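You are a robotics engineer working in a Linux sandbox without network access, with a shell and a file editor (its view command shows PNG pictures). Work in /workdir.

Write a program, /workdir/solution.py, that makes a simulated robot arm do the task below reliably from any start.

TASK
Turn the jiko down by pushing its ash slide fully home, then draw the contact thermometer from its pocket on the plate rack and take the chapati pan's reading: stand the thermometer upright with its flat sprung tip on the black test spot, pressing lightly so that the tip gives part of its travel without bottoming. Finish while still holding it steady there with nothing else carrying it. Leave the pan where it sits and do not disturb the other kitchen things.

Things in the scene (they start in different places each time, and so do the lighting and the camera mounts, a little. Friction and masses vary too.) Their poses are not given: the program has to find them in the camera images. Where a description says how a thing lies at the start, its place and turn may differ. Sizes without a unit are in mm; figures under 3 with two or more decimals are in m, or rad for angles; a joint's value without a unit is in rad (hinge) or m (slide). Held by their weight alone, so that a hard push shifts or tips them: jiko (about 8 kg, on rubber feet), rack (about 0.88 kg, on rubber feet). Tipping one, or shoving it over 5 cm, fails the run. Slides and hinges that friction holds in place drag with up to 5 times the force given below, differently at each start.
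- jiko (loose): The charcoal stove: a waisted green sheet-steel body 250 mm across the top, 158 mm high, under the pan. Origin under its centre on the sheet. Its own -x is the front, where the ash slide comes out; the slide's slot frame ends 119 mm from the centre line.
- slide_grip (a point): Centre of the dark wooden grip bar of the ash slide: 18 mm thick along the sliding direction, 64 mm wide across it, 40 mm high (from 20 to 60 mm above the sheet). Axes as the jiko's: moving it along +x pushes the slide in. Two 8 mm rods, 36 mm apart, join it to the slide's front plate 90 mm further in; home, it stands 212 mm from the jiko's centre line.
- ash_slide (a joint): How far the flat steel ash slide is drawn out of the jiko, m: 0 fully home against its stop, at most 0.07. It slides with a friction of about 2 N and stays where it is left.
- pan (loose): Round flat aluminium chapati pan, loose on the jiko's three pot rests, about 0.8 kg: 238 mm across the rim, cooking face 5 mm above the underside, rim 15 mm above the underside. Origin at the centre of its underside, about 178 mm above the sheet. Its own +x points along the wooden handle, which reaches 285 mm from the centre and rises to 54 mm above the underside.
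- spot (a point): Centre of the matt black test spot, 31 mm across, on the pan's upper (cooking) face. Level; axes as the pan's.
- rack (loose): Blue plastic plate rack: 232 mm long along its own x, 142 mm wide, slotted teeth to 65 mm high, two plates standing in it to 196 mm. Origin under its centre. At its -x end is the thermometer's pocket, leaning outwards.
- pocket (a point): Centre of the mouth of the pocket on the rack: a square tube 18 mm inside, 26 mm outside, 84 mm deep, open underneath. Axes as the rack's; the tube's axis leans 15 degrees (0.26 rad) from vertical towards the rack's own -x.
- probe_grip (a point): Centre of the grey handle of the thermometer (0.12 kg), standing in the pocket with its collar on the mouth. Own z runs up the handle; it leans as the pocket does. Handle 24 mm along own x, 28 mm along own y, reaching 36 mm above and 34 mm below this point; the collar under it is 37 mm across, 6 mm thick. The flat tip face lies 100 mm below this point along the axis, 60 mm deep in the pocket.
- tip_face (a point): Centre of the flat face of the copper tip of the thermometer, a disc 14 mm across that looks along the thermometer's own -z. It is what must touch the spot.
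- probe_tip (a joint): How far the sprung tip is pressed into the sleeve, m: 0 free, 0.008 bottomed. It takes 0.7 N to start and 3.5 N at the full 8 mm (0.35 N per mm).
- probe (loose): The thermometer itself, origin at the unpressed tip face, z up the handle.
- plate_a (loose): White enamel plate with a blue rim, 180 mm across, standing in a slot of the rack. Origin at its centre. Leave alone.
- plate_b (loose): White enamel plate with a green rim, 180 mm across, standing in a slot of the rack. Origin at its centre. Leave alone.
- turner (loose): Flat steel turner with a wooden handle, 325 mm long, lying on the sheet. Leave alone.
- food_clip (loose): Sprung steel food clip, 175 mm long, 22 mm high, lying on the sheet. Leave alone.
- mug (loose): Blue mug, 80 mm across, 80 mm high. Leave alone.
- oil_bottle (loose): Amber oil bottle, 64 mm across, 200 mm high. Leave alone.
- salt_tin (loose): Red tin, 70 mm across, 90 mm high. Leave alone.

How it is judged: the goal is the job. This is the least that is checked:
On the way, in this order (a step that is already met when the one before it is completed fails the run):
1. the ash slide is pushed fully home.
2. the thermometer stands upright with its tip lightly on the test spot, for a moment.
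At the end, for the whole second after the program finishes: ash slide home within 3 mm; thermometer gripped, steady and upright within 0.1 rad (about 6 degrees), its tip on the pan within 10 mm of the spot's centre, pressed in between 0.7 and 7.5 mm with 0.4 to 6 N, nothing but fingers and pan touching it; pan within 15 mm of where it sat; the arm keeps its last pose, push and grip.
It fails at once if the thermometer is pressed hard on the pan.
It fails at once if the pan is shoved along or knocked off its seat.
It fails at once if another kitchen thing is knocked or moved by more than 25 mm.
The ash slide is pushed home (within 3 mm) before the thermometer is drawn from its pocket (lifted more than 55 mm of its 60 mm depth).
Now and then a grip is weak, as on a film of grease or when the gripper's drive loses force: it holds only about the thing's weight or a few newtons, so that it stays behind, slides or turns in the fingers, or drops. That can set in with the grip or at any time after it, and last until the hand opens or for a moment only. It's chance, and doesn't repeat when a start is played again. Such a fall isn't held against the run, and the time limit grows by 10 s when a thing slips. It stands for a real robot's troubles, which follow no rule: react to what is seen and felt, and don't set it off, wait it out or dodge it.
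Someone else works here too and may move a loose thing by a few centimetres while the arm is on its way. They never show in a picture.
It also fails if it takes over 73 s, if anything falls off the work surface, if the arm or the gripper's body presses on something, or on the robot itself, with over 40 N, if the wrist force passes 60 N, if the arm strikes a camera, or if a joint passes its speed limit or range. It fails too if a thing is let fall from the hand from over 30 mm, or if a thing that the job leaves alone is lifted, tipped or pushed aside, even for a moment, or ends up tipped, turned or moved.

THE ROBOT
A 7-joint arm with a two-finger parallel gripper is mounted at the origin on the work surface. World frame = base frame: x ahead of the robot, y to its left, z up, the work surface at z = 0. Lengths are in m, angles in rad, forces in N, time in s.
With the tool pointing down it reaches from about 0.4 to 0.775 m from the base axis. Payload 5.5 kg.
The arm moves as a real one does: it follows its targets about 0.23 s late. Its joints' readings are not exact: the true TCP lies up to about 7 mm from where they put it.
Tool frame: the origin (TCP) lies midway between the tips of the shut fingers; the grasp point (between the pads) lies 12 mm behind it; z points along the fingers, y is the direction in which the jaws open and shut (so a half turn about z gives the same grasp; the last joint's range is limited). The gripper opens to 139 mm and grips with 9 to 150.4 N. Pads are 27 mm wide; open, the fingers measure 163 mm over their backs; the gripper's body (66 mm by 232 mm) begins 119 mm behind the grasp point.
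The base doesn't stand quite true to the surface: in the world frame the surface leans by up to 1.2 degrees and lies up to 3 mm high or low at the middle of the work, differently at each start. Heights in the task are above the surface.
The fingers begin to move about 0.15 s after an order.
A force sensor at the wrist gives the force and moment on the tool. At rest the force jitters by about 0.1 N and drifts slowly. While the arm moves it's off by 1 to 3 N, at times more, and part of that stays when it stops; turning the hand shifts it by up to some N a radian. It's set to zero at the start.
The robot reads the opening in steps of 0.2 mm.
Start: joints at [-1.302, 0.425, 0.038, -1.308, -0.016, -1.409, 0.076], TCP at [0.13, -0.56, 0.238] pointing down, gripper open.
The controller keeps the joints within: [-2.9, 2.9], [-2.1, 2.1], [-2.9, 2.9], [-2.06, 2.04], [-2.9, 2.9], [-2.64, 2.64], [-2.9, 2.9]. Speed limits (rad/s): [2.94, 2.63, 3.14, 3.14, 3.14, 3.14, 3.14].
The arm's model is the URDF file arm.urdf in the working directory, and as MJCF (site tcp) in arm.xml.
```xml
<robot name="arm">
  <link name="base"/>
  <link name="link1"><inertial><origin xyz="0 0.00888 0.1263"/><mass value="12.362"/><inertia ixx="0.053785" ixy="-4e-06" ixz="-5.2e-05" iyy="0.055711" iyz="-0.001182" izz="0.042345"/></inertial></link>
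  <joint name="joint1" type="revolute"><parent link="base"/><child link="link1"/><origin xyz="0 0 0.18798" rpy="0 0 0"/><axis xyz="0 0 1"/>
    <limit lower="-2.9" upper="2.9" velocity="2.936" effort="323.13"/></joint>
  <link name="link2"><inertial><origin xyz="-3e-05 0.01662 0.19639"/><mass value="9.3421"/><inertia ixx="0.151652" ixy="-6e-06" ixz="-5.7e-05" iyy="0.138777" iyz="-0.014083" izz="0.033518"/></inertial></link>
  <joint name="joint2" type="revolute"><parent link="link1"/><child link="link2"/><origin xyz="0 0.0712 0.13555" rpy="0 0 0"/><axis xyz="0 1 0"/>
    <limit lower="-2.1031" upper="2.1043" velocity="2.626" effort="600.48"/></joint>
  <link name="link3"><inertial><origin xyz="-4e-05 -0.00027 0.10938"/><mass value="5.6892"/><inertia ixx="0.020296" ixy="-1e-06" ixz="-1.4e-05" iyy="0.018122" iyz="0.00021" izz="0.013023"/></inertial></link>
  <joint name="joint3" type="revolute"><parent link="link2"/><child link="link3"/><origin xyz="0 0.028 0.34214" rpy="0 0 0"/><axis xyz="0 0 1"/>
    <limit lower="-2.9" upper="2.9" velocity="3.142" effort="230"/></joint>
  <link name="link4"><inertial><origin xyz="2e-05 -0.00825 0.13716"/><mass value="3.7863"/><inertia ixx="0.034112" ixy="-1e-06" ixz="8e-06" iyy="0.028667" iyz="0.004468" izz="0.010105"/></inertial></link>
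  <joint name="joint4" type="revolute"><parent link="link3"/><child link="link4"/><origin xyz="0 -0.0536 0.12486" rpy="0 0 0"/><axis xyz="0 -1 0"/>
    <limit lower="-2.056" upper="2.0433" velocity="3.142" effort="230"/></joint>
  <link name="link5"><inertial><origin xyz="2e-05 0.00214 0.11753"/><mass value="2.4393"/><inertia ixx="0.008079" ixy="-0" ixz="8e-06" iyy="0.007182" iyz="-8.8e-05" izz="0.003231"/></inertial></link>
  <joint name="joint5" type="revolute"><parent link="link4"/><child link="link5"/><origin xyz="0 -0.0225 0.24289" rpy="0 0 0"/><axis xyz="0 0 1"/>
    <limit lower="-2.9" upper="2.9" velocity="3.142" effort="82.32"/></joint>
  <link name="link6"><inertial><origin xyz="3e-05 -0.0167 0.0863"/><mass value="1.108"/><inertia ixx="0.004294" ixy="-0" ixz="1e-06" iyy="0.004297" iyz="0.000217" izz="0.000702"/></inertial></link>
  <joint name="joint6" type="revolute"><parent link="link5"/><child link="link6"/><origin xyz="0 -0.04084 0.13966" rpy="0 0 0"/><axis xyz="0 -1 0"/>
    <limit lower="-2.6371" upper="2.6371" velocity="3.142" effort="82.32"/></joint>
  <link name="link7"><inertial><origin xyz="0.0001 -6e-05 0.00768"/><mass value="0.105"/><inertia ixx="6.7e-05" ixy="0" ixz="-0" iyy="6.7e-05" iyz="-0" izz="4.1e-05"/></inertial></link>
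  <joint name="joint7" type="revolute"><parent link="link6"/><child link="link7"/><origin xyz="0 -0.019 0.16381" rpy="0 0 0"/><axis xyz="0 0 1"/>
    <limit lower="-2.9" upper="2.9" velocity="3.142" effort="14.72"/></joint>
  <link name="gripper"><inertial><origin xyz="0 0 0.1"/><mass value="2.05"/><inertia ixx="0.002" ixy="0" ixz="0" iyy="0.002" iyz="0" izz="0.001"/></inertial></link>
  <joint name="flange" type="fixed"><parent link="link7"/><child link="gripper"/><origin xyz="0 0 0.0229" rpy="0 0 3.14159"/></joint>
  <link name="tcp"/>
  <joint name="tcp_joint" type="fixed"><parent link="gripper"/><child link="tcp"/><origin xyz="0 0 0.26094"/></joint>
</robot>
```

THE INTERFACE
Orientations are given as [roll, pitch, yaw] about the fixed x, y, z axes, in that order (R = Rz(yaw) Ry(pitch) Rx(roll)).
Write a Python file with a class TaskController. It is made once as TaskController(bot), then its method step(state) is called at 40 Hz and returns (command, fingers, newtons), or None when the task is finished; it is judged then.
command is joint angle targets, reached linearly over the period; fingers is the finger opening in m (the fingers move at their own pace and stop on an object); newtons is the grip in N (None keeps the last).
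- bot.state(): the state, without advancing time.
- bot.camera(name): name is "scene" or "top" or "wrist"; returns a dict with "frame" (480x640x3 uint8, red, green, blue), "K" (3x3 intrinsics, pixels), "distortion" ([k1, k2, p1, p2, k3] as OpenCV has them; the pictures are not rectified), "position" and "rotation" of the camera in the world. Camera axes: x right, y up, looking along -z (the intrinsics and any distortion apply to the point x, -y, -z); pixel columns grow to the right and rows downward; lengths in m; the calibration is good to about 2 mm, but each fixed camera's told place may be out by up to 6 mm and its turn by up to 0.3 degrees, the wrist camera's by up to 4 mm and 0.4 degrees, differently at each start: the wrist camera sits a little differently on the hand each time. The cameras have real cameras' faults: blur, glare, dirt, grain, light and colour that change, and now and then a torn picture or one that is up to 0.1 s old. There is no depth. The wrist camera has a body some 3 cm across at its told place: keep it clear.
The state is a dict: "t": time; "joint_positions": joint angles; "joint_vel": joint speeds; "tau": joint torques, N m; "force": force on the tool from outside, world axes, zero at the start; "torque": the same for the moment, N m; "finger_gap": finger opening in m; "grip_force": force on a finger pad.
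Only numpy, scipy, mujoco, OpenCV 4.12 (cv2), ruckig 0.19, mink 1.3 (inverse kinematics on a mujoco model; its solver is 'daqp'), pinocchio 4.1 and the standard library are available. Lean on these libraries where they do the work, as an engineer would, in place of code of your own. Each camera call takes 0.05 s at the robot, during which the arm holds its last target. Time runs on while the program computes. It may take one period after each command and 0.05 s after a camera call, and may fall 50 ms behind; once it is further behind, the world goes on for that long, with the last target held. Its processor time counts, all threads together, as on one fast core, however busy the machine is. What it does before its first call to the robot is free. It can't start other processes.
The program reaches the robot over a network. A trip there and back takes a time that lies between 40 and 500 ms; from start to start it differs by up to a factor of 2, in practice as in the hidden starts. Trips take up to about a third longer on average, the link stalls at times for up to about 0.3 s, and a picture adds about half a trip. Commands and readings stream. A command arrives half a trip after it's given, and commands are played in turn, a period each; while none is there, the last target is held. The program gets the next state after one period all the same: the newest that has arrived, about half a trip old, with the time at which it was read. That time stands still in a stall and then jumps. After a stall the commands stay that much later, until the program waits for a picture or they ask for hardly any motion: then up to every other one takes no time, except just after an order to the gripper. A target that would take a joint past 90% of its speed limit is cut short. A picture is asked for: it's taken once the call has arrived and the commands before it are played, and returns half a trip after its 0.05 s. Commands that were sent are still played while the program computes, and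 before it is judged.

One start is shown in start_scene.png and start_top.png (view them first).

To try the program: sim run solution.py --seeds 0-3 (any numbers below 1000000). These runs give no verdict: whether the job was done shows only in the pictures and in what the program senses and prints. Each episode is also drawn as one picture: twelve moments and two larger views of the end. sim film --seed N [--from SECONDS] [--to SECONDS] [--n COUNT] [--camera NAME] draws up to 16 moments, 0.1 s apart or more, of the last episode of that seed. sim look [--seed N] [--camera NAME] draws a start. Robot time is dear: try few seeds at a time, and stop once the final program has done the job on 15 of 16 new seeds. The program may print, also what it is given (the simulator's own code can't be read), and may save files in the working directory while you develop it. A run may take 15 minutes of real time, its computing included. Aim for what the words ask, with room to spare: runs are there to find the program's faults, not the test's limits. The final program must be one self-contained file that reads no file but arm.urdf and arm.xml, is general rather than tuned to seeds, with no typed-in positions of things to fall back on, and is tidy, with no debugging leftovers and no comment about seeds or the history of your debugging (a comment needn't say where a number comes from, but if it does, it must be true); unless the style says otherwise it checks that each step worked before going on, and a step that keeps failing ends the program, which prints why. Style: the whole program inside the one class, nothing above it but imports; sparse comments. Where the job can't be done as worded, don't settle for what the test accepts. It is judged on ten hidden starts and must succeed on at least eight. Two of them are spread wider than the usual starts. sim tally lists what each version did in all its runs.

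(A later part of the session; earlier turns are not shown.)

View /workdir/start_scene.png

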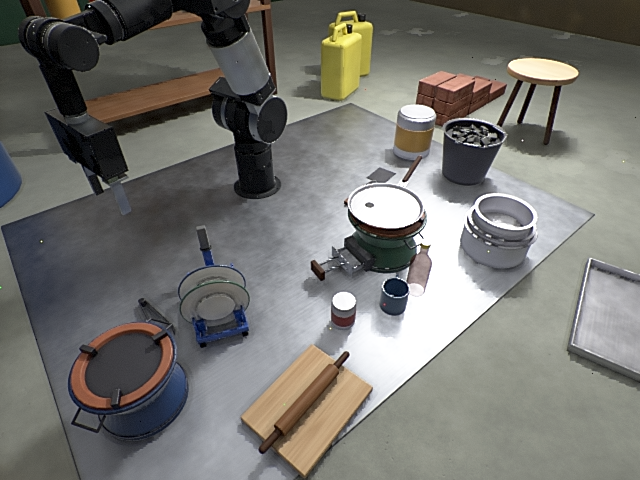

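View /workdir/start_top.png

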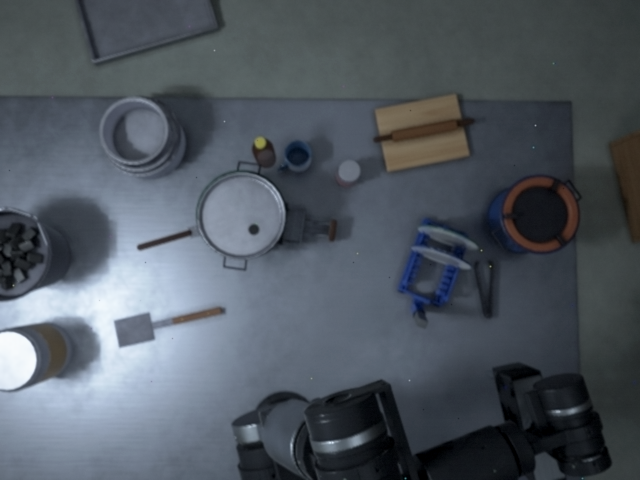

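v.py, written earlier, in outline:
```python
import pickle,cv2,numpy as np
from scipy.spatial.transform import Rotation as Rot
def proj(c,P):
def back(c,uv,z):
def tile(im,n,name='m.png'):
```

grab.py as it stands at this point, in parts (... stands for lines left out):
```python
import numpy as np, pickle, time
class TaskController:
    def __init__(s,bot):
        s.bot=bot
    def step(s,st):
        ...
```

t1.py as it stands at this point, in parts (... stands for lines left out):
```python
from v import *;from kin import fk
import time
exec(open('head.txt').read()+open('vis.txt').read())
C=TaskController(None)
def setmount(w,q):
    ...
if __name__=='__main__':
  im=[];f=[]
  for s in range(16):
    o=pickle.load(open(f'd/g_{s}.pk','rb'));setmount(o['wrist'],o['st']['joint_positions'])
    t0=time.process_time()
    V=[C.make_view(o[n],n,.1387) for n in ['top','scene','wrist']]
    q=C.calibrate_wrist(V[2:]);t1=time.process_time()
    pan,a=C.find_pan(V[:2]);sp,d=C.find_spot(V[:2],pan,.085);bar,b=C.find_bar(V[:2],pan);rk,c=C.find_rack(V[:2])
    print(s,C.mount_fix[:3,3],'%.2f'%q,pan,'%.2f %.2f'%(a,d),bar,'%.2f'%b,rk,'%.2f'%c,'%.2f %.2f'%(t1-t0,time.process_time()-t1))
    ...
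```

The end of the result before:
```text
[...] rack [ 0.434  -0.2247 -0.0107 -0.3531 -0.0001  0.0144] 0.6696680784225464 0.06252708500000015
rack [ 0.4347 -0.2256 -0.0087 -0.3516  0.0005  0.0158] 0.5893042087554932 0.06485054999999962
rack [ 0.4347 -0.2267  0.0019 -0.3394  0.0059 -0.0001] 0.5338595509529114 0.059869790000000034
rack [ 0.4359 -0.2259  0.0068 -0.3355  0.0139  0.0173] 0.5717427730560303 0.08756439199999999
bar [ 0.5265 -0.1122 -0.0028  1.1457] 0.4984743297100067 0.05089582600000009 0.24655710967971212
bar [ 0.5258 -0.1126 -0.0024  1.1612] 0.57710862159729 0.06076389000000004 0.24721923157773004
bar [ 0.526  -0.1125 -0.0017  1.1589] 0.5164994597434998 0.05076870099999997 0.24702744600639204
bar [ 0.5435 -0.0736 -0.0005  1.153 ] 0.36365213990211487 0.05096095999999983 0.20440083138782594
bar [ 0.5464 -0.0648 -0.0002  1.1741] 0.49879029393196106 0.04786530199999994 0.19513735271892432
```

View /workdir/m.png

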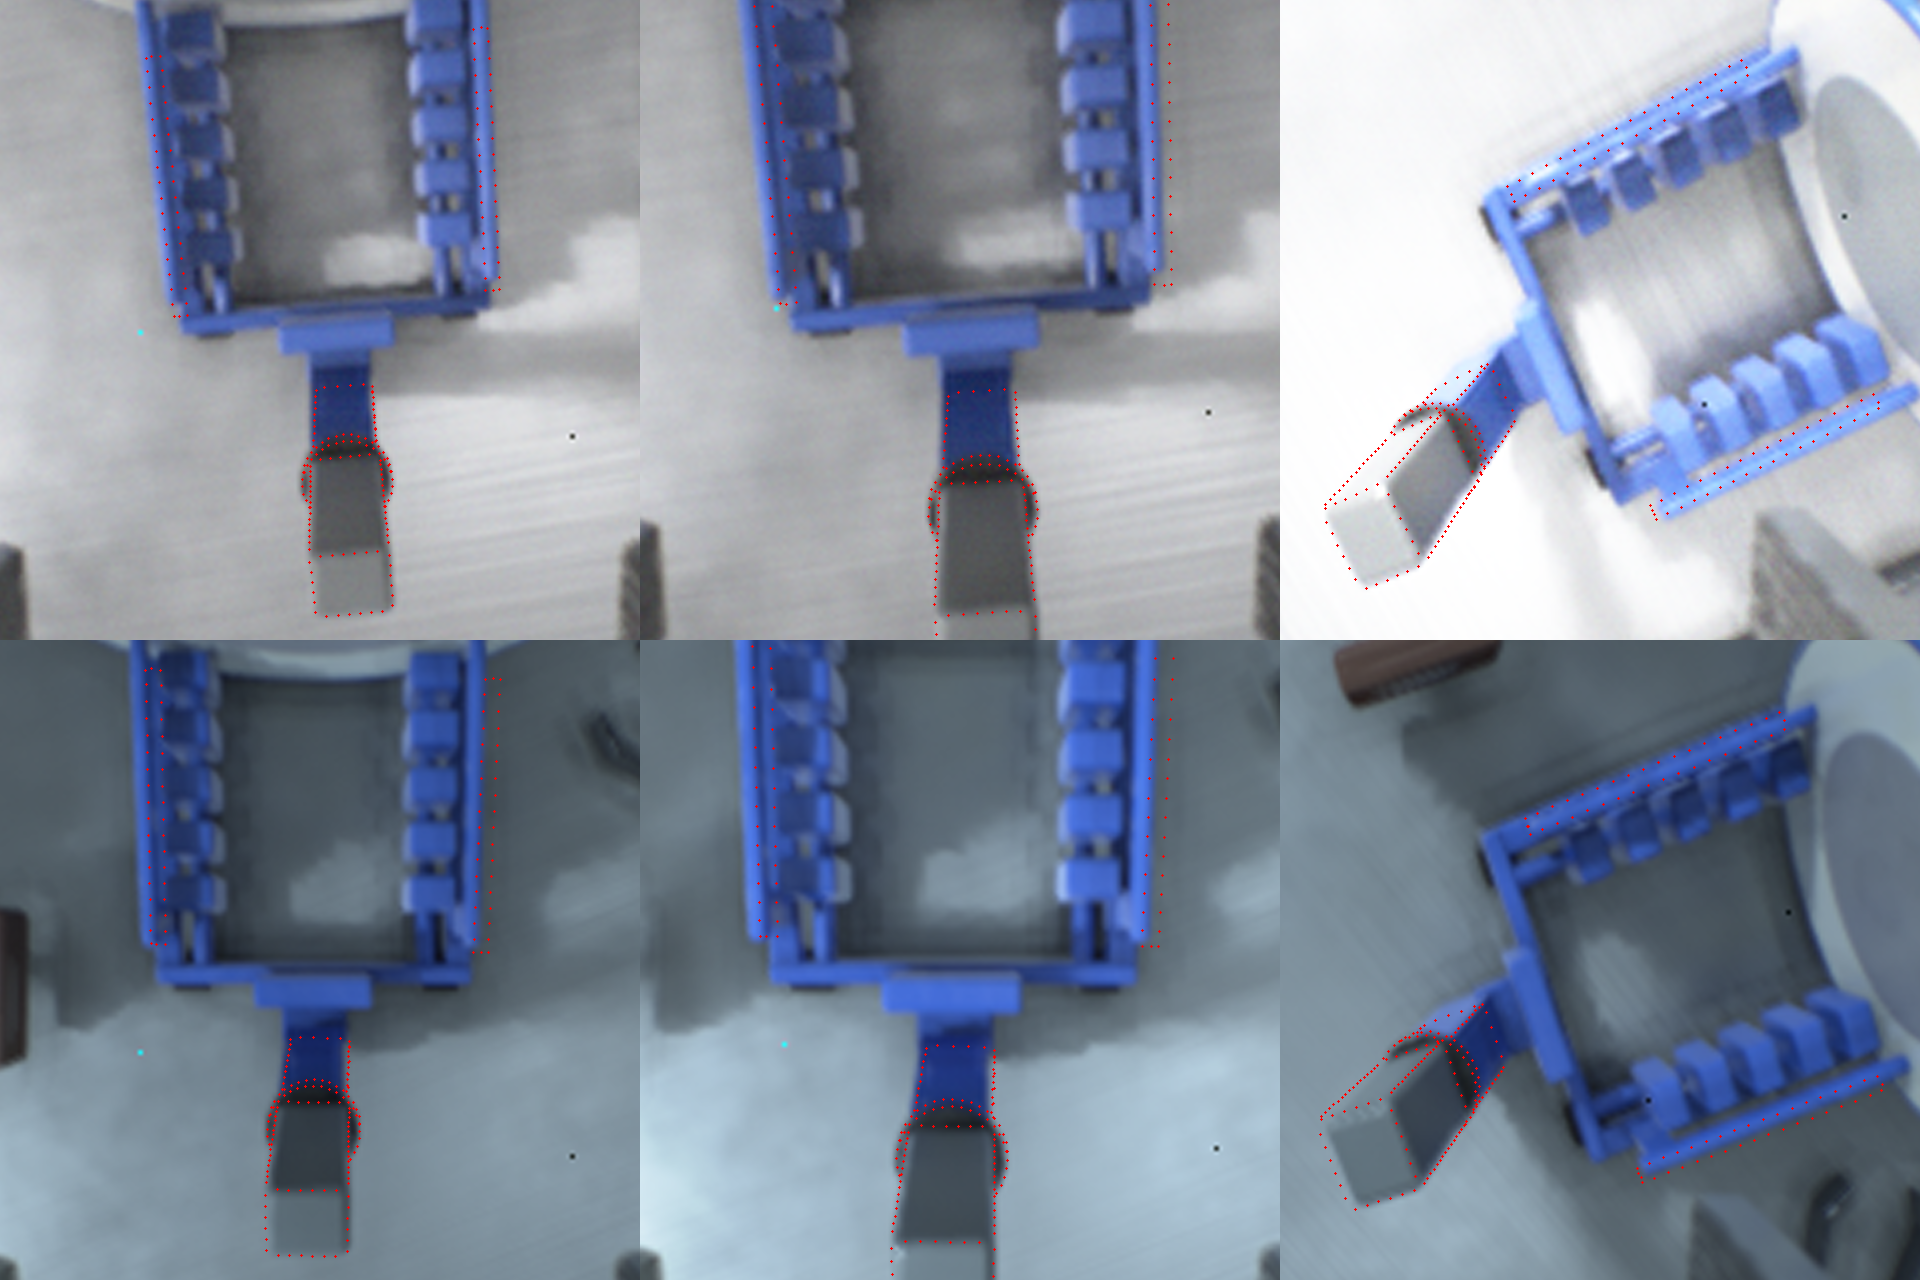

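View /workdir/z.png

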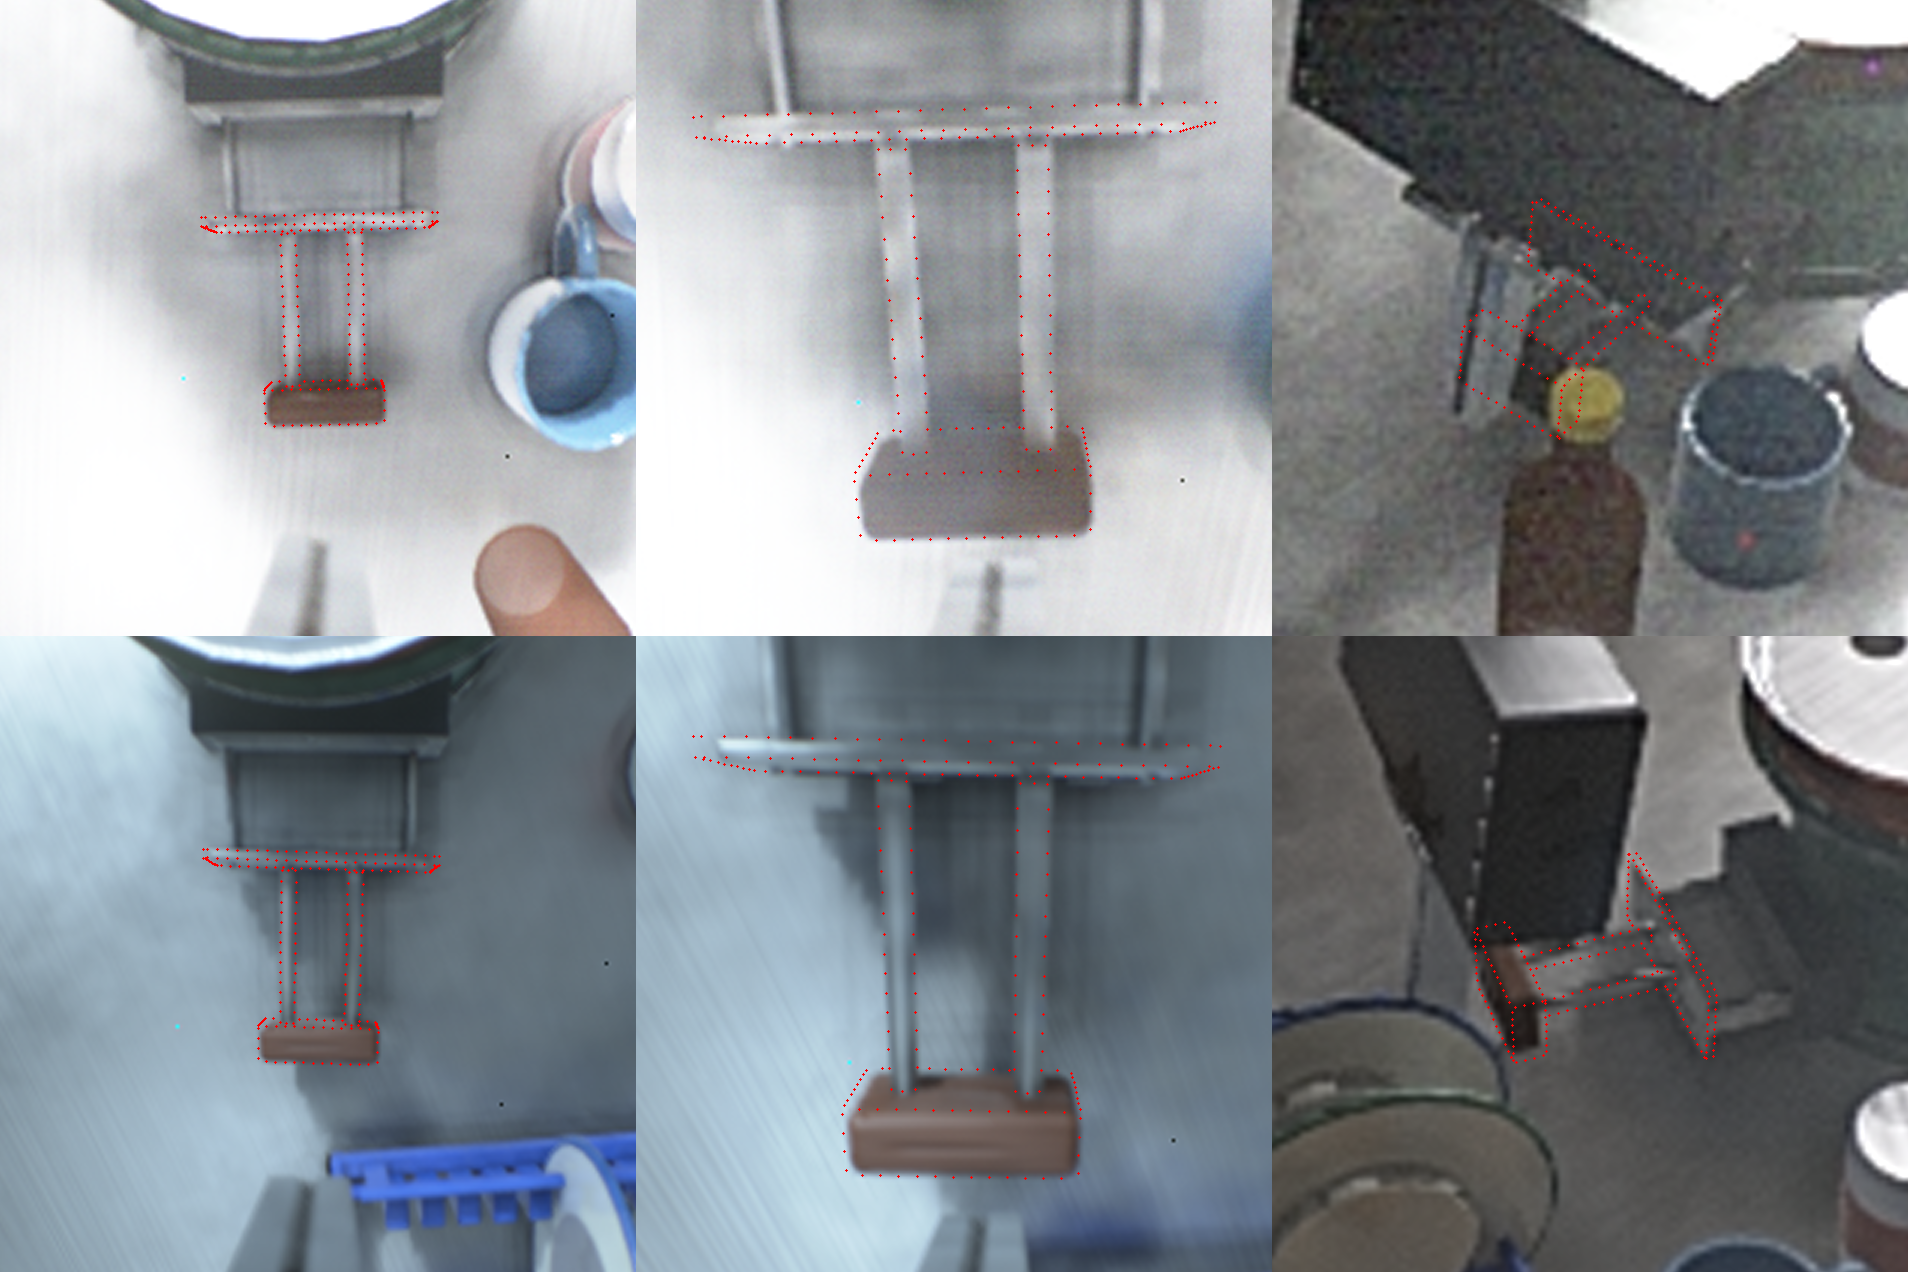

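```bash
cd /workdir; python3 - <<'E'
s=open('vis.txt').read()
s=s.replace("((0.002, 0.06, 0.024), at(0.09, 0, 0.04))","((0.0015, 0.055, 0.022), at(0.09, 0, 0.038))")
s=s.replace("""at(z=-0.03))]
                               + [((0.003, 0.05), at(0.115, y, 0.066, pitch=np.pi / 2))
                                  for y in (-0.068, 0.068)], 0.006)""","""at(z=-0.03)),
                                ((0.05, 0.0705, 0.0001), at(0.115, 0, 0.07))], 0.006)
        lengthwise = np.abs(self.rack.tangents[:, 1]) < 0.5
        for key in ("points", "tangents", "radii"):
            setattr(self.rack, key, getattr(self.rack, key)[lengthwise])""")
a=s.index("    def bar_score");b=s.index("    def track_bar")
s=s[:a]+'''    def bar_score(self, view, places):
        inside = self.grid([-0.004, 0.004], np.linspace(-0.025, 0.025, 5), [0.04, 0.055])
        outside = np.r_[self.grid([-0.04, 0.035], [-0.025, 0, 0.025], [0.05]),
                        self.grid([-0.01, 0, 0.01], [-0.055, 0.055], [0.05])]
        return self.colour_score(view, "brown", self.pose(*places.T), inside, outside)

    def find_bars(self, views, pan):
        """Likely places (x, y, z, yaw) of the slide's bar around the jiko, best first."""
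        yaws = np.radians(np.arange(-180, 180, 1.5))
        yaw, out = self.grid(yaws, self.BAR_HOME + np.arange(-0.005, 0.085, 0.005)).T
        places = np.c_[pan[0] - out * np.cos(yaw), pan[1] - out * np.sin(yaw), 0 * yaw, yaw]
        radius = np.hypot(places[:, 0], places[:, 1])
        score = sum(self.bar_score(view, places) for view in views) * ((radius > 0.3) & (radius < 0.85))
        span = np.linspace(-0.016, 0.016, 9)
        found = []
        for _ in range(4):
            best = places[score.argmax()]
            score[np.cos(yaw - best[3]) > 0.97] = -1
            nearby = best + self.grid(span, span, [0], [-0.05, 0.05])
            merit = 0
            for view in views:
                edges = self.visible_edges(view, [(self.slide, self.pose(*best))])[0]
                if len(edges[0]):
                    merit += np.max(self.edge_score(view, self.pose(*nearby.T), *edges)
                                    + 0.3 * np.minimum(self.bar_score(view, nearby), 0.4))
            found.append((merit, best))
        return [best for _, best in sorted(found, key=lambda f: -f[0])]

'''+s[b:]
s=s.replace("self.bar_score(views[-1:], places)[0]","self.bar_score(views[-1], places)").replace("(score.max() > 0.15)","(score.max() > 0.05)")
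s+='''
    def find_bottle(self, view):
        """Top of the oil bottle, by its yellow cap, or None."""
        points = self.grid(np.arange(0.1, 1.0, 0.006), np.arange(-0.5, 0.5, 0.006), [0.2])
        turn = np.linspace(0, 2 * np.pi, 8, False)
        ring = np.c_[np.cos(turn), np.sin(turn), 0 * turn]
        score = self.colour_score(view, "yellow", self.pose(*points.T), 0.007 * ring[::2], 0.028 * ring)
        return points[score.argmax()] if score.max() > 0.25 else None

    def held(self, x):
        """The thermometer in the tool frame: its grip point at x[:3], turned by x[3:]."""
        return self.FLIP @ self.pose(*x) @ self.pose(z=-0.1)

    def track_held(self, view, near):
        """Where the thermometer sits in the fingers now."""
        def refine(guess):
            return self.fit([view], lambda v, x: [(self.probe, v.tool @ self.held(x))], guess,
                            np.array([0.004, 0.002, 0.003, 0.01, 0.1, 0.005]), (3, 2))

        x, quality = refine(near)
        places = near + self.grid(np.linspace(-0.009, 0.009, 7), [0], np.arange(-0.045, 0.02, 0.003),
                                  [0], np.linspace(-0.3, 0.42, 19), [0])
        points, tangents = self.visible_edges(view, [(self.probe, view.tool @ self.held(near))])[0]
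        if len(points):
            score = self.edge_score(view, view.tool @ self.held(places.T), points[::2], tangents[::2])
            other, other_quality = refine(places[score.argmax()])
            if other_quality > quality + 0.05:
                return other, other_quality
        return x, quality
'''
open('vis.txt','w').write(s)
h=open('head.txt').read()
h=h[:h.index("    def __init__")].replace("import itertools\n","").replace("    OPEN =","    FLIP = np.diag([1.0, -1.0, -1.0, 1.0])\n    OPEN =").rstrip()+'''
    TRAVEL_Z = 0.26
    PRESS = 2.1

    class Failed(Exception):
        pass

    def __init__(self, bot):
        self.bot = bot
        cv2.setNumThreads(1)
        self.build_shapes()
        model = mujoco.MjModel.from_xml_path("arm.xml")
        self.target = mink.Configuration(model)
        self.reading = mink.Configuration(model)
        self.hand_task = mink.FrameTask("tcp", "site", 1.0, 0.5, lm_damping=1e-3)
        self.elbow_task = mink.PostureTask(model, [0, 0, 0.01, 0, 0, 0, 0])
        self.elbow_task.set_target(np.zeros(7))
        self.limits = [mink.ConfigurationLimit(model, min_distance_from_limits=0.03),
                       mink.VelocityLimit(model, {f"joint{i}": 2.0 for i in range(1, 8)})]
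        self.forces = deque(maxlen=40)
        self.mount = None
        self.mount_fix = np.eye(4)
        self.finger_views = []
        self.gap, self.grip = self.OPEN, 20.0
        self.script = self.job()

    def step(self, state):
        if not self.forces or state["t"] > self.state["t"]:
            self.forces.append(np.array(state["force"]))
        self.state = state
        try:
            next(self.script)
        except StopIteration:
            return None
        except self.Failed as reason:
            print(f"Stopped at {state['t']:.1f} s: {reason}")
            return None
        return self.target.q.copy(), self.gap, self.grip

'''
open('head.txt','w').write(h)
E
cat > act.txt <<'E'

    # ---------- moving ----------
    # A hand pose is (x, y, z, yaw, pitch, roll), with no pitch or roll when pointing down.

    def hand(self):
        self.reading.update(self.state["joint_positions"])
        return self.reading.get_transform_frame_to_world("tcp", "site").as_matrix()

    def hand_pose(self, T):
        return np.r_[T[:3, 3], Rotation.from_matrix((T @ self.FLIP)[:3, :3]).as_euler("ZYX")]

    def force(self, count=3):
        return np.mean(list(self.forces)[-count:], 0)

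    def command(self, goal):
        self.goal = goal
        self.hand_task.set_target(mink.SE3.from_matrix(self.pose(*goal) @ self.FLIP))
        velocity = mink.solve_ik(self.target, [self.hand_task, self.elbow_task], self.DT, "daqp",
                                 1e-6, limits=self.limits)
        self.target.integrate_inplace(velocity, self.DT)

    def move(self, goal, speed=0.45, push=1.0, stop=None):
        """Straight to a hand pose or position; returns False if stop() cut the move short."""
        start, goal = self.goal, np.r_[goal, self.goal[len(goal):]]
        bearing = np.arctan2(goal[1], goal[0])
        goal[3] = bearing + (goal[3] - bearing + np.pi) % (2 * np.pi) - np.pi
        length = max(np.linalg.norm((goal - start)[:3]), 0.25 * np.linalg.norm((goal - start)[3:]), 1e-5)
        order, path = ruckig.InputParameter(1), ruckig.Trajectory(1)
        order.target_position = [length]
        order.max_velocity, order.max_acceleration, order.max_jerk = [speed], [push], [8 * push]
        ruckig.Ruckig(1).calculate(order, path)
        for t in np.arange(0, path.duration, self.DT) + self.DT:
            self.command(start + (goal - start) * path.at_time(min(t, path.duration))[0][0] / length)
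            yield
            if stop and stop():
                return False
        return True

    def feel_to(self, goal, speed, limit=9.0):
        """A move that backs off and returns False if the hand meets something."""
        start, rest = self.goal, self.force(6)

        def bumped():
            return np.linalg.norm(self.force(2) - rest) > limit

        if (yield from self.move(goal, speed, stop=bumped)) and (yield from self.settle(stop=bumped)):
            return True
        self.command(np.r_[self.hand()[:3, 3], self.goal[3:]])
        yield from self.move(start, 0.1)
        yield from self.settle()
        return False

    def rise(self, z):
        yield from self.move([*self.goal[:2], max(z, self.goal[2])])

    def wait(self, seconds):
        end = self.state["t"] + seconds
        while self.state["t"] < end:
            self.command(self.goal)
            yield

    def settle(self, within=0.0015, stop=None):
        for _ in range(60):
            self.command(self.goal)
            yield
            if stop and stop():
                return False
            if np.abs(self.hand() - self.pose(*self.goal) @ self.FLIP)[:3].max() < within:
                break
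        return True

    def set_fingers(self, gap, grip):
        self.gap, self.grip = gap, grip
        gaps = deque(maxlen=4)
        yield from self.wait(0.45)
        while len(gaps) < 4 or np.ptp(gaps) > 0.0007:
            yield from self.wait(0.02)
            gaps.append(self.state["finger_gap"])

    def strain(self, T):
        """How far a tool pose lies beyond the arm's comfortable range (0 inside it)."""
        wrist = T[:3, 3] - 0.448 * T[:3, 2]
        stretch = np.linalg.norm(wrist - 0.324 * self.UP)
        twist = np.arccos(np.cos(self.hand_pose(T)[3] - np.arctan2(wrist[1], wrist[0])))
        return max(0.48 - stretch, stretch - 0.81, 0.1 * (twist - 2.5), 0)

    # ---------- looking ----------

    def look(self, name="wrist"):
        shot = self.bot.camera(name)
        if name == "wrist" and self.mount is None:
            self.mount = np.linalg.inv(self.hand()) @ self.pose(*shot["position"], *shot["rotation"][::-1])
        view = self.make_view(shot, name, self.state["finger_gap"])
        yield
        return view

    def observe(self, track, least=0.25):
        """Apply track to fresh wrist pictures until one fits; returns the estimate or None."""
        for _ in range(3):
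            view = yield from self.look()
            estimate, quality = track(view)
            if quality > least:
                return estimate
        return None

    def survey(self):
        for _ in range(5):
            views = [(yield from self.look("top")), (yield from self.look("scene"))]
            self.pan, pan_score = self.find_pan(views)
            self.rack_place, rack_score = self.find_rack(views[0])
            if pan_score > 0.5 and rack_score > 0.55:
                self.bottle = self.find_bottle(views[0])
                self.spot, seen = self.find_spot(views[:1], np.r_[self.pan[:2], self.FACE_Z], 0.09)
                if not seen:
                    self.spot = np.r_[self.pan[:2], self.FACE_Z]
                return self.find_bars(views, self.pan)
            yield from self.wait(0.3)
        raise self.Failed("the pan or the rack is not to be seen")

    # ---------- the ash slide ----------

    def plan_push(self, bar):
        """Hand pose behind the bar that keeps the gripper's body clear of tall things."""
        turn = np.linspace(0, np.pi, 13)
        plates = np.vstack([np.c_[x + 0 * turn, 0.09 * np.cos(turn), 0.106 + 0.09 * np.sin(turn)]
                            for x in (0.17, 0.2, 0.23, 0.26)])
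        handle = self.grid([-0.035, -0.005], [-0.015, 0.015], [0.14, 0.16, 0.18])
        tall = [self.apply(self.pose(*self.rack_place[:4]), np.r_[plates, handle])]
        circle = np.c_[np.cos(2 * turn), np.sin(2 * turn), 0 * turn]
        tall += [[*self.pan[:2], z] + 0.125 * circle for z in (0.158, 0.193)]
        if self.bottle is not None:
            tall += [[*self.bottle[:2], z] + r * circle for z, r in ((0.2, 0.016), (0.17, 0.02), (0.14, 0.032))]
        tall = np.vstack(tall)
        side, yaw, pitch, roll = self.grid([0, -0.012, 0.012], [0, -0.3, 0.3], [0.1, 0.16, 0.22],
                                           [0, -0.15, 0.15, -0.3, 0.3]).T
        options = self.pose(-0.034, side, 0.036, yaw, pitch, roll)
        travel = np.linalg.norm(self.pan[:2] - bar[:2]) - self.BAR_HOME + 0.01
        room = 0.035
        for ahead in (0, travel / 2, travel):
            local = self.apply(np.linalg.inv(self.pose(*bar) @ self.pose(ahead) @ options), tall)
            outside = np.abs(local - [0, 0, 0.231]) - [0.033, 0.116, 0.1]
            distance = np.linalg.norm(np.maximum(outside, 0), axis=2) + np.minimum(outside.max(2), 0)
            room = np.minimum(room, distance.min(1))
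        cost = 0.2 * np.abs(side) + 0.015 * (np.abs(yaw) + np.abs(roll) + np.abs(pitch - 0.16)) - room
        return options[cost.argmin()] @ self.FLIP

    def sight_slide(self, bar):
        """From above: the bar, and the pan's centre as the same picture shows it."""
        def track(view):
            found, quality = self.track_bar([view], bar)
            if quality > 0.25:
                self.pan = self.track_pan(view, found)
            return found, quality

        ahead = np.array([np.cos(bar[3]), np.sin(bar[3])])
        yield from self.move([*(bar[:2] + 0.02 * ahead), self.TRAVEL_Z, bar[3], 0, 0])
        yield from self.settle()
        return (yield from self.observe(track))

    def push_slide(self, bar):
        """Come down behind the bar and push until its stop is felt."""
        behind = self.plan_push(bar)
        for height in (0.06, 0.0, 0.0, 0.0):
            goal = self.hand_pose(self.pose(z=height) @ self.pose(*bar) @ behind)
            if height:
                yield from self.move([*goal[:2], self.goal[2], *goal[3:]])
            if not (yield from self.feel_to(goal, 0.25 if height else 0.07)):
                return False
            was, bar = bar, (yield from self.observe(lambda view: self.track_bar([view], bar), 0.2))
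            if bar is None or np.linalg.norm(bar[:2] - was[:2]) > 0.008:
                return False
            if not height:
                break
        ahead = np.array([np.cos(bar[3]), np.sin(bar[3]), 0])
        home = self.goal[:3] + ((self.pan[:2] - bar[:2]) @ ahead[:2] - self.BAR_HOME + 0.009) * ahead
        rest = self.force(6)

        def load():
            return (rest - self.force()) @ ahead

        if (home - self.goal[:3]) @ ahead > 0.012:
            yield from self.move(home - 0.012 * ahead, 0.03, stop=lambda: load() > 14)
        stopped = False
        for _ in range(3):
            if stopped or (yield from self.move(home + 0.03 * ahead, 0.008, stop=lambda: load() > 14)):
                break
            yield from self.wait(0.4)
            stopped = load() > 14
        yield from self.move(self.hand()[:3, 3] - 0.006 * ahead, 0.08)
        return stopped

    def close_slide(self, candidates):
        self.gap = 0.0
        pushes, bar, stopped = 0, None, False
        while True:
            while bar is None:
                if not candidates:
                    raise self.Failed("the ash slide is not to be seen")
                bar = yield from self.sight_slide(candidates.pop(0))
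            out = np.linalg.norm(self.pan[:2] - bar[:2]) - self.BAR_HOME
            if stopped and out < 0.012:
                return
            if pushes == 4:
                raise self.Failed("the ash slide does not go home")
            pushes += 1
            stopped = yield from self.push_slide(bar)
            yield from self.rise(self.TRAVEL_Z)
            if stopped:
                bar[:2] += out * np.array([np.cos(bar[3]), np.sin(bar[3])])
            candidates.insert(0, bar)
            bar = None

    # ---------- the thermometer ----------

    def holding(self):
        return 0.018 < self.state["finger_gap"] < 0.042

    def check_hold(self, also=None):
        """Measure the thermometer in the fingers; returns how far it has shifted, or None if lost."""
        def track(view):
            self.last_view = view
            return self.track_held(view, self.hold)

        hold = (yield from self.observe(track, 0.3)) if self.holding() else None
        if hold is None:
            return None
        ends = [[0, 0, 0], [0, 0, 0.1]]
        shift = np.linalg.norm(self.apply(self.held(hold), ends) - self.apply(self.held(self.hold), ends), axis=1)
        self.hold = hold
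        return shift.max()

    def grasp_pose(self, rack):
        grip = self.apply(self.pocketed(rack), [0, 0, 0.1])[0]
        return np.r_[grip - 0.012 * self.UP, rack[3], 0, 0]

    def draw_probe(self):
        """Grasp the handle from above and draw it out along the pocket's axis."""
        views = []

        def track(view):
            if abs(view.gap - self.gap) < 0.002:
                self.finger_views = self.finger_views[-2:] + [view]
                self.calibrate_wrist(self.finger_views)
            found, quality = self.track_rack([view], rack)
            if quality > 0.25:
                if np.linalg.norm(found[:2] - rack[:2]) > 0.008:
                    views.clear()
                views.append(view)
                found = self.fit_rack(views, found)[0]
            return found, quality

        self.gap = 0.09
        rack = np.r_[self.rack_place[:4], 0, 0]
        heights = [self.TRAVEL_Z - 0.127, 0.06, 0.0]
        for _ in range(7):
            height = heights.pop(0)
            goal = self.grasp_pose(rack) + np.r_[0, 0, height, 0, 0, 0]
            if height:
                yield from self.move(goal)
                yield from self.settle()
            elif not (yield from self.feel_to(goal, 0.1, 6)):
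                heights = [0.06, 0.0]
                continue
            was, rack = rack, (yield from self.observe(track))
            if rack is None:
                return False
            self.rack_place = rack
            if not heights:
                if np.linalg.norm(rack[:2] - was[:2]) < 0.008:
                    break
                yield from self.rise(self.goal[2] + 0.06)
                heights = [0.06, 0.0]
        else:
            return False
        yield from self.move(self.grasp_pose(rack), 0.05)
        yield from self.set_fingers(0.036, 12)
        yield from self.set_fingers(0.0, 12)
        self.grip = 50.0
        axis = self.pocketed(rack)[:3, 2]
        self.hold = np.array([0, 0, 0.012, 0, -self.LEAN + rack[4], 0])
        seat = self.goal[:3]
        if (yield from self.check_hold()) is not None:
            free = yield from self.feel_to(seat + 0.03 * axis, 0.06, 6)
            shift = yield from self.check_hold()
            if free and shift is not None and shift < 0.005:
                if (yield from self.feel_to(seat + 0.08 * axis, 0.08, 6)) and self.holding():
                    return True
            elif shift is not None:
                yield from self.feel_to(seat + min(shift, 0.03) * axis, 0.04, 5)
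        yield from self.set_fingers(0.09, 20)
        return False

    def stand_pose(self, tip, yaw):
        return self.pose(*tip, yaw) @ np.linalg.inv(self.held(self.hold))

    def touch(self):
        """Lower the tip until its spring is about half pressed; returns the unloaded force or None."""
        yield from self.wait(0.3)
        rest = self.force(12)[2]
        if (yield from self.move(self.goal[:3] - 0.045 * self.UP, 0.006,
                                 stop=lambda: self.force(4)[2] - rest > 0.85)):
            return None
        yield from self.move([*self.goal[:2], self.hand()[2, 3] - 0.003], 0.02)
        for _ in range(4):
            yield from self.wait(0.75)
            press = self.force(10)[2] - rest
            if not self.holding():
                break
            if abs(press - self.PRESS) < 0.35:
                return rest
            step = np.clip((press - self.PRESS) / 0.35, -0.003, 0.004) if False else np.clip((press - self.PRESS) / 350, -0.003, 0.004)
            yield from self.move(self.goal[:3] + step * self.UP, 0.015)
        return None

    def take_reading(self):
        """Stand the thermometer on the spot; returns False if it is lost on the way."""
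        yaws = self.goal[3] + np.linspace(-np.pi, np.pi, 36, False)
        yaw = min(yaws, key=lambda y: 30 * self.strain(self.stand_pose(self.spot + 0.06 * self.UP, y))
                  + abs(y - self.goal[3]))
        yield from self.rise(0.33)
        height, reach = 0.065, 0.14
        for _ in range(12):
            if not self.holding():
                return False
            goal = self.hand_pose(self.stand_pose(self.spot + height * self.UP, yaw))
            yield from self.move(goal, 0.35 if height > 0.05 else 0.08, 0.6, lambda: not self.holding())
            yield from self.settle()
            shift = yield from self.check_hold()
            if shift is None:
                return False
            spot, quality = self.find_spot([self.last_view], self.spot, reach)
            if quality < 0.3:
                height, reach = 0.065, 0.14
                continue
            moved, self.spot, reach = np.linalg.norm((spot - self.spot)[:2]), spot, 0.07
            if height > 0.05 or moved > 0.008 or shift > 0.006:
                yield from self.move(self.hand_pose(self.stand_pose(self.spot + height * self.UP, yaw)), 0.2)
                height = 0.022
                continue
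            yield from self.move(self.hand_pose(self.stand_pose(self.spot + height * self.UP, yaw)), 0.05)
            yield from self.settle()
            rest = yield from self.touch()
            if (yield from self.check_hold()) is None:
                return False
            if rest is not None and self.reading_is_good(rest):
                return True
            yield from self.move(self.goal[:3] + 0.02 * self.UP, 0.08)
        raise self.Failed("the thermometer does not settle on the spot")

    def reading_is_good(self, rest):
        probe = self.last_view.tool @ self.held(self.hold)
        near = np.r_[self.spot[:2], probe[2, 3] + 0.004]
        spot, quality = self.find_spot([self.last_view], near, 0.05, [(self.probe, probe)])
        self.spot = spot if quality > 0.3 else near
        return (np.linalg.norm(probe[:2, 3] - self.spot[:2]) < 0.006 and probe[2, 2] > np.cos(0.06)
                and abs(self.force(8)[2] - rest - self.PRESS) < 0.7)

    def job(self):
        self.target.update(self.state["joint_positions"])
        self.goal = self.hand_pose(self.hand())
        self.finger_views = [(yield from self.look())]
        self.calibrate_wrist(self.finger_views)
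        bars = yield from self.survey()
        yield from self.rise(self.TRAVEL_Z)
        yield from self.close_slide(bars)
        for _ in range(4):
            if (yield from self.draw_probe()) and (yield from self.take_reading()):
                yield from self.wait(0.3)
                return
            yield from self.rise(self.TRAVEL_Z)
        raise self.Failed("the thermometer could not be brought to the spot")
E
python3 - <<'E'
s=open('act.txt').read()
s=s.replace("np.clip((press - self.PRESS) / 0.35, -0.003, 0.004) if False else ","")
open('act.txt','w').write(s)
s=open('vis.txt').read()
s=s.replace('''        x, quality = self.fit(
            views, lambda _, x: [(self.probe, self.pocketed(x)), (self.rack, self.pose(*x[:4]))],
            np.r_[best, 0, 0], np.array([0.01, 0.01, 0.005, 0.1, 0.01, 0.01]), (4, 3, 2))
        return x, quality * (score.max() > 0.3)
''','''        x, quality = self.fit_rack(views, np.r_[best, 0, 0])
        return x, quality * (score.max() > 0.3)

    def fit_rack(self, views, guess):
        return self.fit(
            views, lambda _, x: [(self.probe, self.pocketed(x)), (self.rack, self.pose(*x[:4]))],
            guess, np.array([0.01, 0.01, 0.003, 0.1, 0.01, 0.01]), (4, 2), np.r_[guess[:2], 0, guess[3], 0, 0])
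''')
s=s.replace("def find_rack(self, views):","def find_rack(self, view):").replace('self.feature(views[0], "blue"), self.project(views[0], points)','self.feature(view, "blue"), self.project(view, points)').replace("self.rack_score(views[:1], places)","self.rack_score(view, places)").replace("self.rack_score(views[-1:], places)","self.rack_score(views[-1], places)").replace("def rack_score(self, views, places)","def rack_score(self, view, places)")
s=s.replace('''        poses = self.pose(*places.T)
        return np.mean([self.colour_score(view, "blue", poses, inside, outside) for view in views], 0)''','''        return self.colour_score(view, "blue", self.pose(*places.T), inside, outside)''')
s=s.replace("def find_spot(self, views, near, half):","def find_spot(self, views, near, half, hidden_by=()):")
s=s.replace("    def find_spot(",'''    def track_pan(self, view, bar):
        """Centre of the pan, which lies ahead of the bar."""
        ahead, side = self.grid(self.BAR_HOME + np.arange(-0.02, 0.09, 0.002), np.linspace(-0.024, 0.024, 13)).T
        poses = self.pose(*bar) @ self.pose(ahead, side, self.FACE_Z)
        edges = self.visible_edges(view, [(self.rim, poses[len(poses) // 2])])[0]
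        return poses[self.edge_score(view, poses, *edges).argmax(), :3, 3]

    def find_spot(''')
open('vis.txt','w').write(s)
E
cat > dbg.txt <<'E'

import pickle as _pk
_Base=TaskController
class TaskController(_Base):
    def __init__(s,bot):
        s.L=[];s.P=[];s.E=[];super().__init__(bot);s.key=None;s.done=False
        np.set_printoptions(precision=4,suppress=True,linewidth=200)
        import inspect
        for n in NAMES:
            if hasattr(s,n): setattr(s,n,s.wrap(n,getattr(s,n),inspect.isgeneratorfunction(getattr(s,n))))
    def wrap(s,n,f,gen):
        def out(r):
            s.E.append((s.state['t'],n,len(s.P)-1,r if not isinstance(r,SimpleNamespace) else None,s.mount_fix.copy()))
        def g(*a,**k):
            r=yield from f(*a,**k);out(r);return r
        def h(*a,**k):
            r=f(*a,**k);out(r);return r
        return g if gen else h
    def make_view(s,shot,name,gap):
        s.P.append((s.state['t'],name,shot,gap));return super().make_view(shot,name,gap)
    def step(s,st):
        try: r=super().step(st)
        except Exception:
            import traceback;traceback.print_exc();print(traceback.format_exc());r=None
        s.L.append((st,s.goal.copy(),s.gap,s.grip))
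        if r is None or (st['t']>71 and not s.done):
            s.done=True
            if r is None:
                for n in ['scene','wrist']: s.P.append((st['t'],n,s.bot.camera(n),st['finger_gap']))
            _pk.dump((s.L,s.P,s.E,s.mount),open(f'/workdir/d/r_{SEED}.pk','wb'))
        return r
NAMES='calibrate_wrist find_pan find_rack find_bars find_bottle find_spot track_bar track_pan track_rack fit_rack track_held plan_push push_slide close_slide draw_probe check_hold touch reading_is_good take_reading feel_to find_fallen fit_fallen pick_up plan_pick put_back'.split()
E
cat > go.sh <<'E'
#!/bin/bash
cd /workdir; cat head.txt vis.txt act.txt > solution.py
for s in "$@"; do (cat solution.py dbg.txt; echo "SEED=$s") > d/dev_$s.py; done
printf '%s\n' "$@" | xargs -P 3 -I{} sh -c 'sim run d/dev_{}.py --seeds {} > d/out_{}.txt 2>&1'
for s in "$@"; do grep -v '^1 run' d/out_$s.txt; done
E
chmod +x go.sh
cat > ev.py <<'E'
from v import *
import sys
for s in sys.argv[1:]:
    L,P,E,M=pickle.load(open(f'd/r_{s}.pk','rb'));print('== seed',s)
    for t,n,i,r,m in E:
        if n=='calibrate_wrist': r=(r,m[:3,3])
        if n=='plan_push': r=(r[:3,3],Rot.from_matrix(r[:3,:3]@np.diag([1,-1,-1])).as_euler('ZYX'))
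        if n=='find_bars': r=r[0]
        print(f'{t:5.1f} #{i} {n}',*[(f'{x:.4f}' if isinstance(x,float) else x) for x in (r if isinstance(r,tuple) else [r])])
E
cat > t3.py <<'E'
from t1 import *
for s in range(16):
    o=pickle.load(open(f'd/g_{s}.pk','rb'));setmount(o['wrist'],o['st']['joint_positions'])
    V=[C.make_view(o[n],n,.1387) for n in ['top','scene']]
    pan,a=C.find_pan(V);t=time.process_time();b=C.find_bars(V,pan);print(s,[round(x[3],2) for x in b],C.find_bottle(V[0]),time.process_time()-t)
E
sed -i "s/open('vis.txt').read())/open('vis.txt').read()+open('act.txt').read())/" t1.py; python3 t3.py; ./go.sh 9; python3 ev.py 9
```

```text
0 [np.float64(2.59), np.float64(-0.29), np.float64(1.86), np.float64(-0.55)] [ 0.79  -0.164  0.2  ] 0.21151177499999996
1 [np.float64(1.86), np.float64(-1.05), np.float64(-0.79), np.float64(-1.6)] [ 0.784 -0.074  0.2  ] 0.18948400399999987
2 [np.float64(1.6), np.float64(2.33), np.float64(2.02), np.float64(-1.62)] [ 0.772 -0.188  0.2  ] 0.13321099699999994
3 [np.float64(1.49), np.float64(2.7), np.float64(-0.05), np.float64(-0.31)] [0.802 0.094 0.2  ] 0.14178995799999994
4 [np.float64(1.34), np.float64(2.41), np.float64(1.99), np.float64(-0.34)] [0.826 0.01  0.2  ] 0.14315952600000026
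5 [np.float64(1.26), np.float64(2.09), np.float64(-0.37), np.float64(-1.6)] [ 0.802 -0.08   0.2  ] 0.13678714199999975
6 [np.float64(1.47), np.float64(-0.55), np.float64(-0.81), np.float64(-1.44)] [ 0.772 -0.134  0.2  ] 0.1474448129999999
7 [np.float64(1.15), np.float64(2.23), np.float64(2.85), np.float64(-1.7)] [0.808 0.046 0.2  ] 0.14348513500000015
8 [np.float64(1.65), np.float64(-0.42), np.float64(-0.13), np.float64(2.3)] [ 0.76 -0.02  0.2 ] 0.17485035900000012
9 [np.float64(1.83), np.float64(-0.92), np.float64(-1.18), np.float64(-1.49)] [ 0.802 -0.188  0.2  ] 0.14140708800000024
10 [np.float64(1.62), np.float64(2.43), np.float64(-0.03), np.float64(-0.29)] [ 0.82  -0.068  0.2  ] 0.13628246499999985
11 [np.float64(1.62), np.float64(0.45), np.float64(0.73), np.float64(1.07)] None 0.1352243440000005
12 [np.float64(1.96), np.float64(0.24), np.float64(0.5), np.float64(0.94)] [ 0.748 -0.038  0.2  ] 0.1416796250000001
13 [np.float64(1.75), np.float64(2.36), np.float64(-0.34), np.float64(-0.08)] [ 0.82 -0.14  0.2 ] 0.14723919600000013
14 [np.float64(1.36), np.float64(-0.58), np.float64(2.96), np.float64(-3.04)] None 0.14343239700000066
15 [np.float64(1.36), np.float64(2.09), np.float64(0.13), np.float64(-0.24)] None 0.1498958779999997
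seed 9: ran (60.23 s, 0.27 s of it while the program computed)
  peaks (forces smoothed over 0.04 s; joint_speed as a share of its limit): {'wrist_N': 29.81, 'joint_speed': 0.52}
  printed:
    Stopped at 58.0 s: the thermometer does not settle on the spot
seed 9 drawn, picture: /workdir/pics/film_21_9.png
== seed 9
  0.2 #0 calibrate_wrist 0.6546 [-0.0018 -0.0001 -0.0011]
  0.9 #2 find_pan [0.4851 0.1328 0.1771] 0.91187644
  0.9 #2 find_rack [ 0.48   -0.1784  0.     -1.0172] 0.9189901
  0.9 #2 find_bottle [ 0.802 -0.188  0.2  ]
  0.9 #2 find_spot [0.4356 0.1318 0.183 ] 0.7476
  0.9 #2 find_bars [ 0.2787  0.149  -0.     -0.0785]
  5.1 #3 track_bar [ 0.5362 -0.0642  0.0002  1.8586] 0.6412
  5.1 #3 track_pan [0.4722 0.1379 0.1832]
  5.1 #3 plan_push [-0.034 -0.012  0.036] [-0.3   0.22  0.3 ]
  7.6 #3 feel_to True
  7.9 #4 track_bar [ 0.549  -0.1212 -0.003   1.8469] 0.4743
  9.5 #4 feel_to True
  9.8 #5 track_bar [ 0.5475 -0.1228 -0.0046  1.845 ] 0.4926
 13.5 #5 push_slide True
 16.6 #6 track_bar [ 0.5358 -0.0629  0.0018  1.8343] 0.4242
 16.6 #6 track_pan [0.4734 0.1378 0.1848]
 16.6 #6 close_slide None
 19.9 #7 calibrate_wrist 0.5062 [-0.0017 -0.0003 -0.001 ]
 19.9 #7 fit_rack [ 0.4723 -0.1703 -0.0078 -1.0045 -0.0017 -0.0019] 0.7839
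 19.9 #7 track_rack [ 0.4723 -0.1703 -0.0078 -1.0045 -0.0017 -0.0019] 0.7839
 19.9 #7 fit_rack [ 0.4723 -0.1703 -0.0078 -1.0043 -0.002  -0.0021] 0.7858
 21.6 #8 calibrate_wrist 0.4525 [-0.0017 -0.0004 -0.0011]
 21.6 #8 fit_rack [ 0.4721 -0.1708 -0.0055 -1.0052 -0.0019 -0.0039] 0.7737
 21.6 #8 track_rack [ 0.4721 -0.1708 -0.0055 -1.0052 -0.0019 -0.0039] 0.7737
 21.6 #8 fit_rack [ 0.4722 -0.1706 -0.0063 -1.0057 -0.0024 -0.0045] 0.7777
 22.9 #8 feel_to True
 23.3 #9 calibrate_wrist 0.4330 [-0.002  -0.0015 -0.0005]
 23.3 #9 fit_rack [ 0.4719 -0.1704 -0.0019 -1.0075  0.0017 -0.0018] 0.7634
 23.3 #9 track_rack [ 0.4719 -0.1704 -0.0019 -1.0075  0.0017 -0.0018] 0.7634
 23.3 #9 fit_rack [ 0.4719 -0.1701 -0.0033 -1.0068 -0.0023 -0.0029] 0.7187
 25.3 #10 track_held [ 0.0001  0.0006  0.0129  0.0002 -0.2513  0.001 ] 0.4591
 25.3 #10 check_hold 0.0014
 26.4 #10 feel_to True
 26.7 #11 track_held [-0.0018  0.0006 -0.0196  0.0001 -0.5252  0.0008] 0.4989
 26.7 #11 check_hold 0.0326
 26.8 #11 feel_to True
 27.6 #11 draw_probe False
 29.4 #12 calibrate_wrist 0.4163 [-0.002  -0.0017 -0.0002]
 29.4 #12 fit_rack [ 0.4714 -0.1673 -0.0067 -1.0086  0.0023 -0.0027] 0.7555
 29.4 #12 track_rack [ 0.4714 -0.1673 -0.0067 -1.0086  0.0023 -0.0027] 0.7555
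 29.4 #12 fit_rack [ 0.4715 -0.1673 -0.0067 -1.0084  0.002  -0.0022] 0.7563
 31.1 #13 calibrate_wrist 0.4228 [-0.002  -0.0016 -0.0004]
 31.1 #13 fit_rack [ 0.4714 -0.1678 -0.0055 -0.9609  0.0028 -0.0051] 0.4991
 31.1 #13 track_rack [ 0.4714 -0.1678 -0.0055 -0.9609  0.0028 -0.0051] 0.4991
 31.1 #13 fit_rack [ 0.4714 -0.1676 -0.0059 -0.959   0.0036 -0.0064] 0.5169
 32.4 #13 feel_to True
 32.8 #14 calibrate_wrist 0.4368 [-0.002  -0.0016 -0.0004]
 32.8 #14 fit_rack [ 0.4711 -0.1685 -0.0019 -1.0128  0.0022 -0.0047] 0.7436
 32.8 #14 track_rack [ 0.4711 -0.1685 -0.0019 -1.0128  0.0022 -0.0047] 0.7436
 32.8 #14 fit_rack [ 0.4712 -0.1682 -0.0034 -1.0112  0.0038 -0.005 ] 0.6781
 35.0 #15 track_held [ 0.0099 -0.0002 -0.03   -0.0005  0.0824  0.0001] 0.5585
 35.0 #15 check_hold 0.0508
 36.1 #15 feel_to True
 36.4 #16 track_held [ 0.0093 -0.0002 -0.0308  0.0004  0.0884 -0.0009] 0.5345
 36.4 #16 check_hold 0.0014
 37.8 #16 feel_to True
 37.8 #16 draw_probe True
 41.2 #17 track_held [-0.0001 -0.0005 -0.0187  0.0015 -0.0346 -0.0019] 0.5176
 41.2 #17 check_hold 0.0153
 41.2 #17 find_spot [0.3524 0.0818 0.183 ] 0.5199
 43.6 #18 track_held [-0.0007 -0.0005 -0.0303  0.0025 -0.03   -0.0024] 0.5574
 43.6 #18 check_hold 0.0117
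 43.6 #18 find_spot [0.3457 0.091  0.183 ] 0.3254
 44.7 #19 track_held [ 0.0007 -0.0006 -0.031   0.0031 -0.0152 -0.0029] 0.5426
 44.7 #19 check_hold 0.0015
 44.7 #19 find_spot [0.3411 0.1028 0.183 ] 0.2220
 46.2 #20 track_held [ 0.0008 -0.0005 -0.0312  0.0038 -0.0165 -0.0036] 0.5611
 46.2 #20 check_hold 0.0003
 46.2 #20 find_spot [0.4237 0.1372 0.1828] 0.9826
 48.6 #21 track_held [ 0.0004 -0.0005 -0.0311  0.0043 -0.012  -0.0042] 0.5279
 48.6 #21 check_hold 0.0009
 48.6 #21 find_spot [0.416  0.1461 0.1828] 0.3239
 49.6 #22 track_held [ 0.0002 -0.0005 -0.0312  0.005  -0.0157 -0.005 ] 0.5469
 49.6 #22 check_hold 0.0002
 49.6 #22 find_spot [0.4076 0.1579 0.1828] 0.3855
 50.8 #23 track_held [ 0.0002 -0.0005 -0.0313  0.006  -0.011  -0.0059] 0.5584
 50.8 #23 check_hold 0.0005
 50.8 #23 find_spot [0.4239 0.136  0.1827] 0.8436
 52.0 #24 track_held [ 0.0002 -0.0005 -0.0312  0.0067 -0.0096 -0.0065] 0.5376
 52.0 #24 check_hold 0.0002
 52.0 #24 find_spot [0.4165 0.1449 0.1827] 0.3139
 53.1 #25 track_held [ 0.0003 -0.0005 -0.0314  0.0074 -0.0051 -0.0071] 0.5722
 53.1 #25 check_hold 0.0005
 53.1 #25 find_spot [0.4133 0.1578 0.1827] 0.2799
 54.6 #26 track_held [ 0.0005 -0.0006 -0.0316  0.008  -0.0066 -0.0077] 0.5489
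 54.6 #26 check_hold 0.0004
 54.6 #26 find_spot [0.4086 0.1635 0.1827] 0.2653
 55.5 #27 track_held [ 0.0004 -0.0006 -0.0319  0.0086 -0.0091 -0.0081] 0.5395
 55.5 #27 check_hold 0.0004
 55.5 #27 find_spot [0.4051 0.1639 0.1827] 0.3629
 57.5 #28 track_held [ 0.0003 -0.0005 -0.0321  0.0089 -0.0108 -0.0083] 0.5610
 57.5 #28 check_hold 0.0002
 57.5 #28 find_spot [0.424  0.1361 0.1825] 0.8744
```

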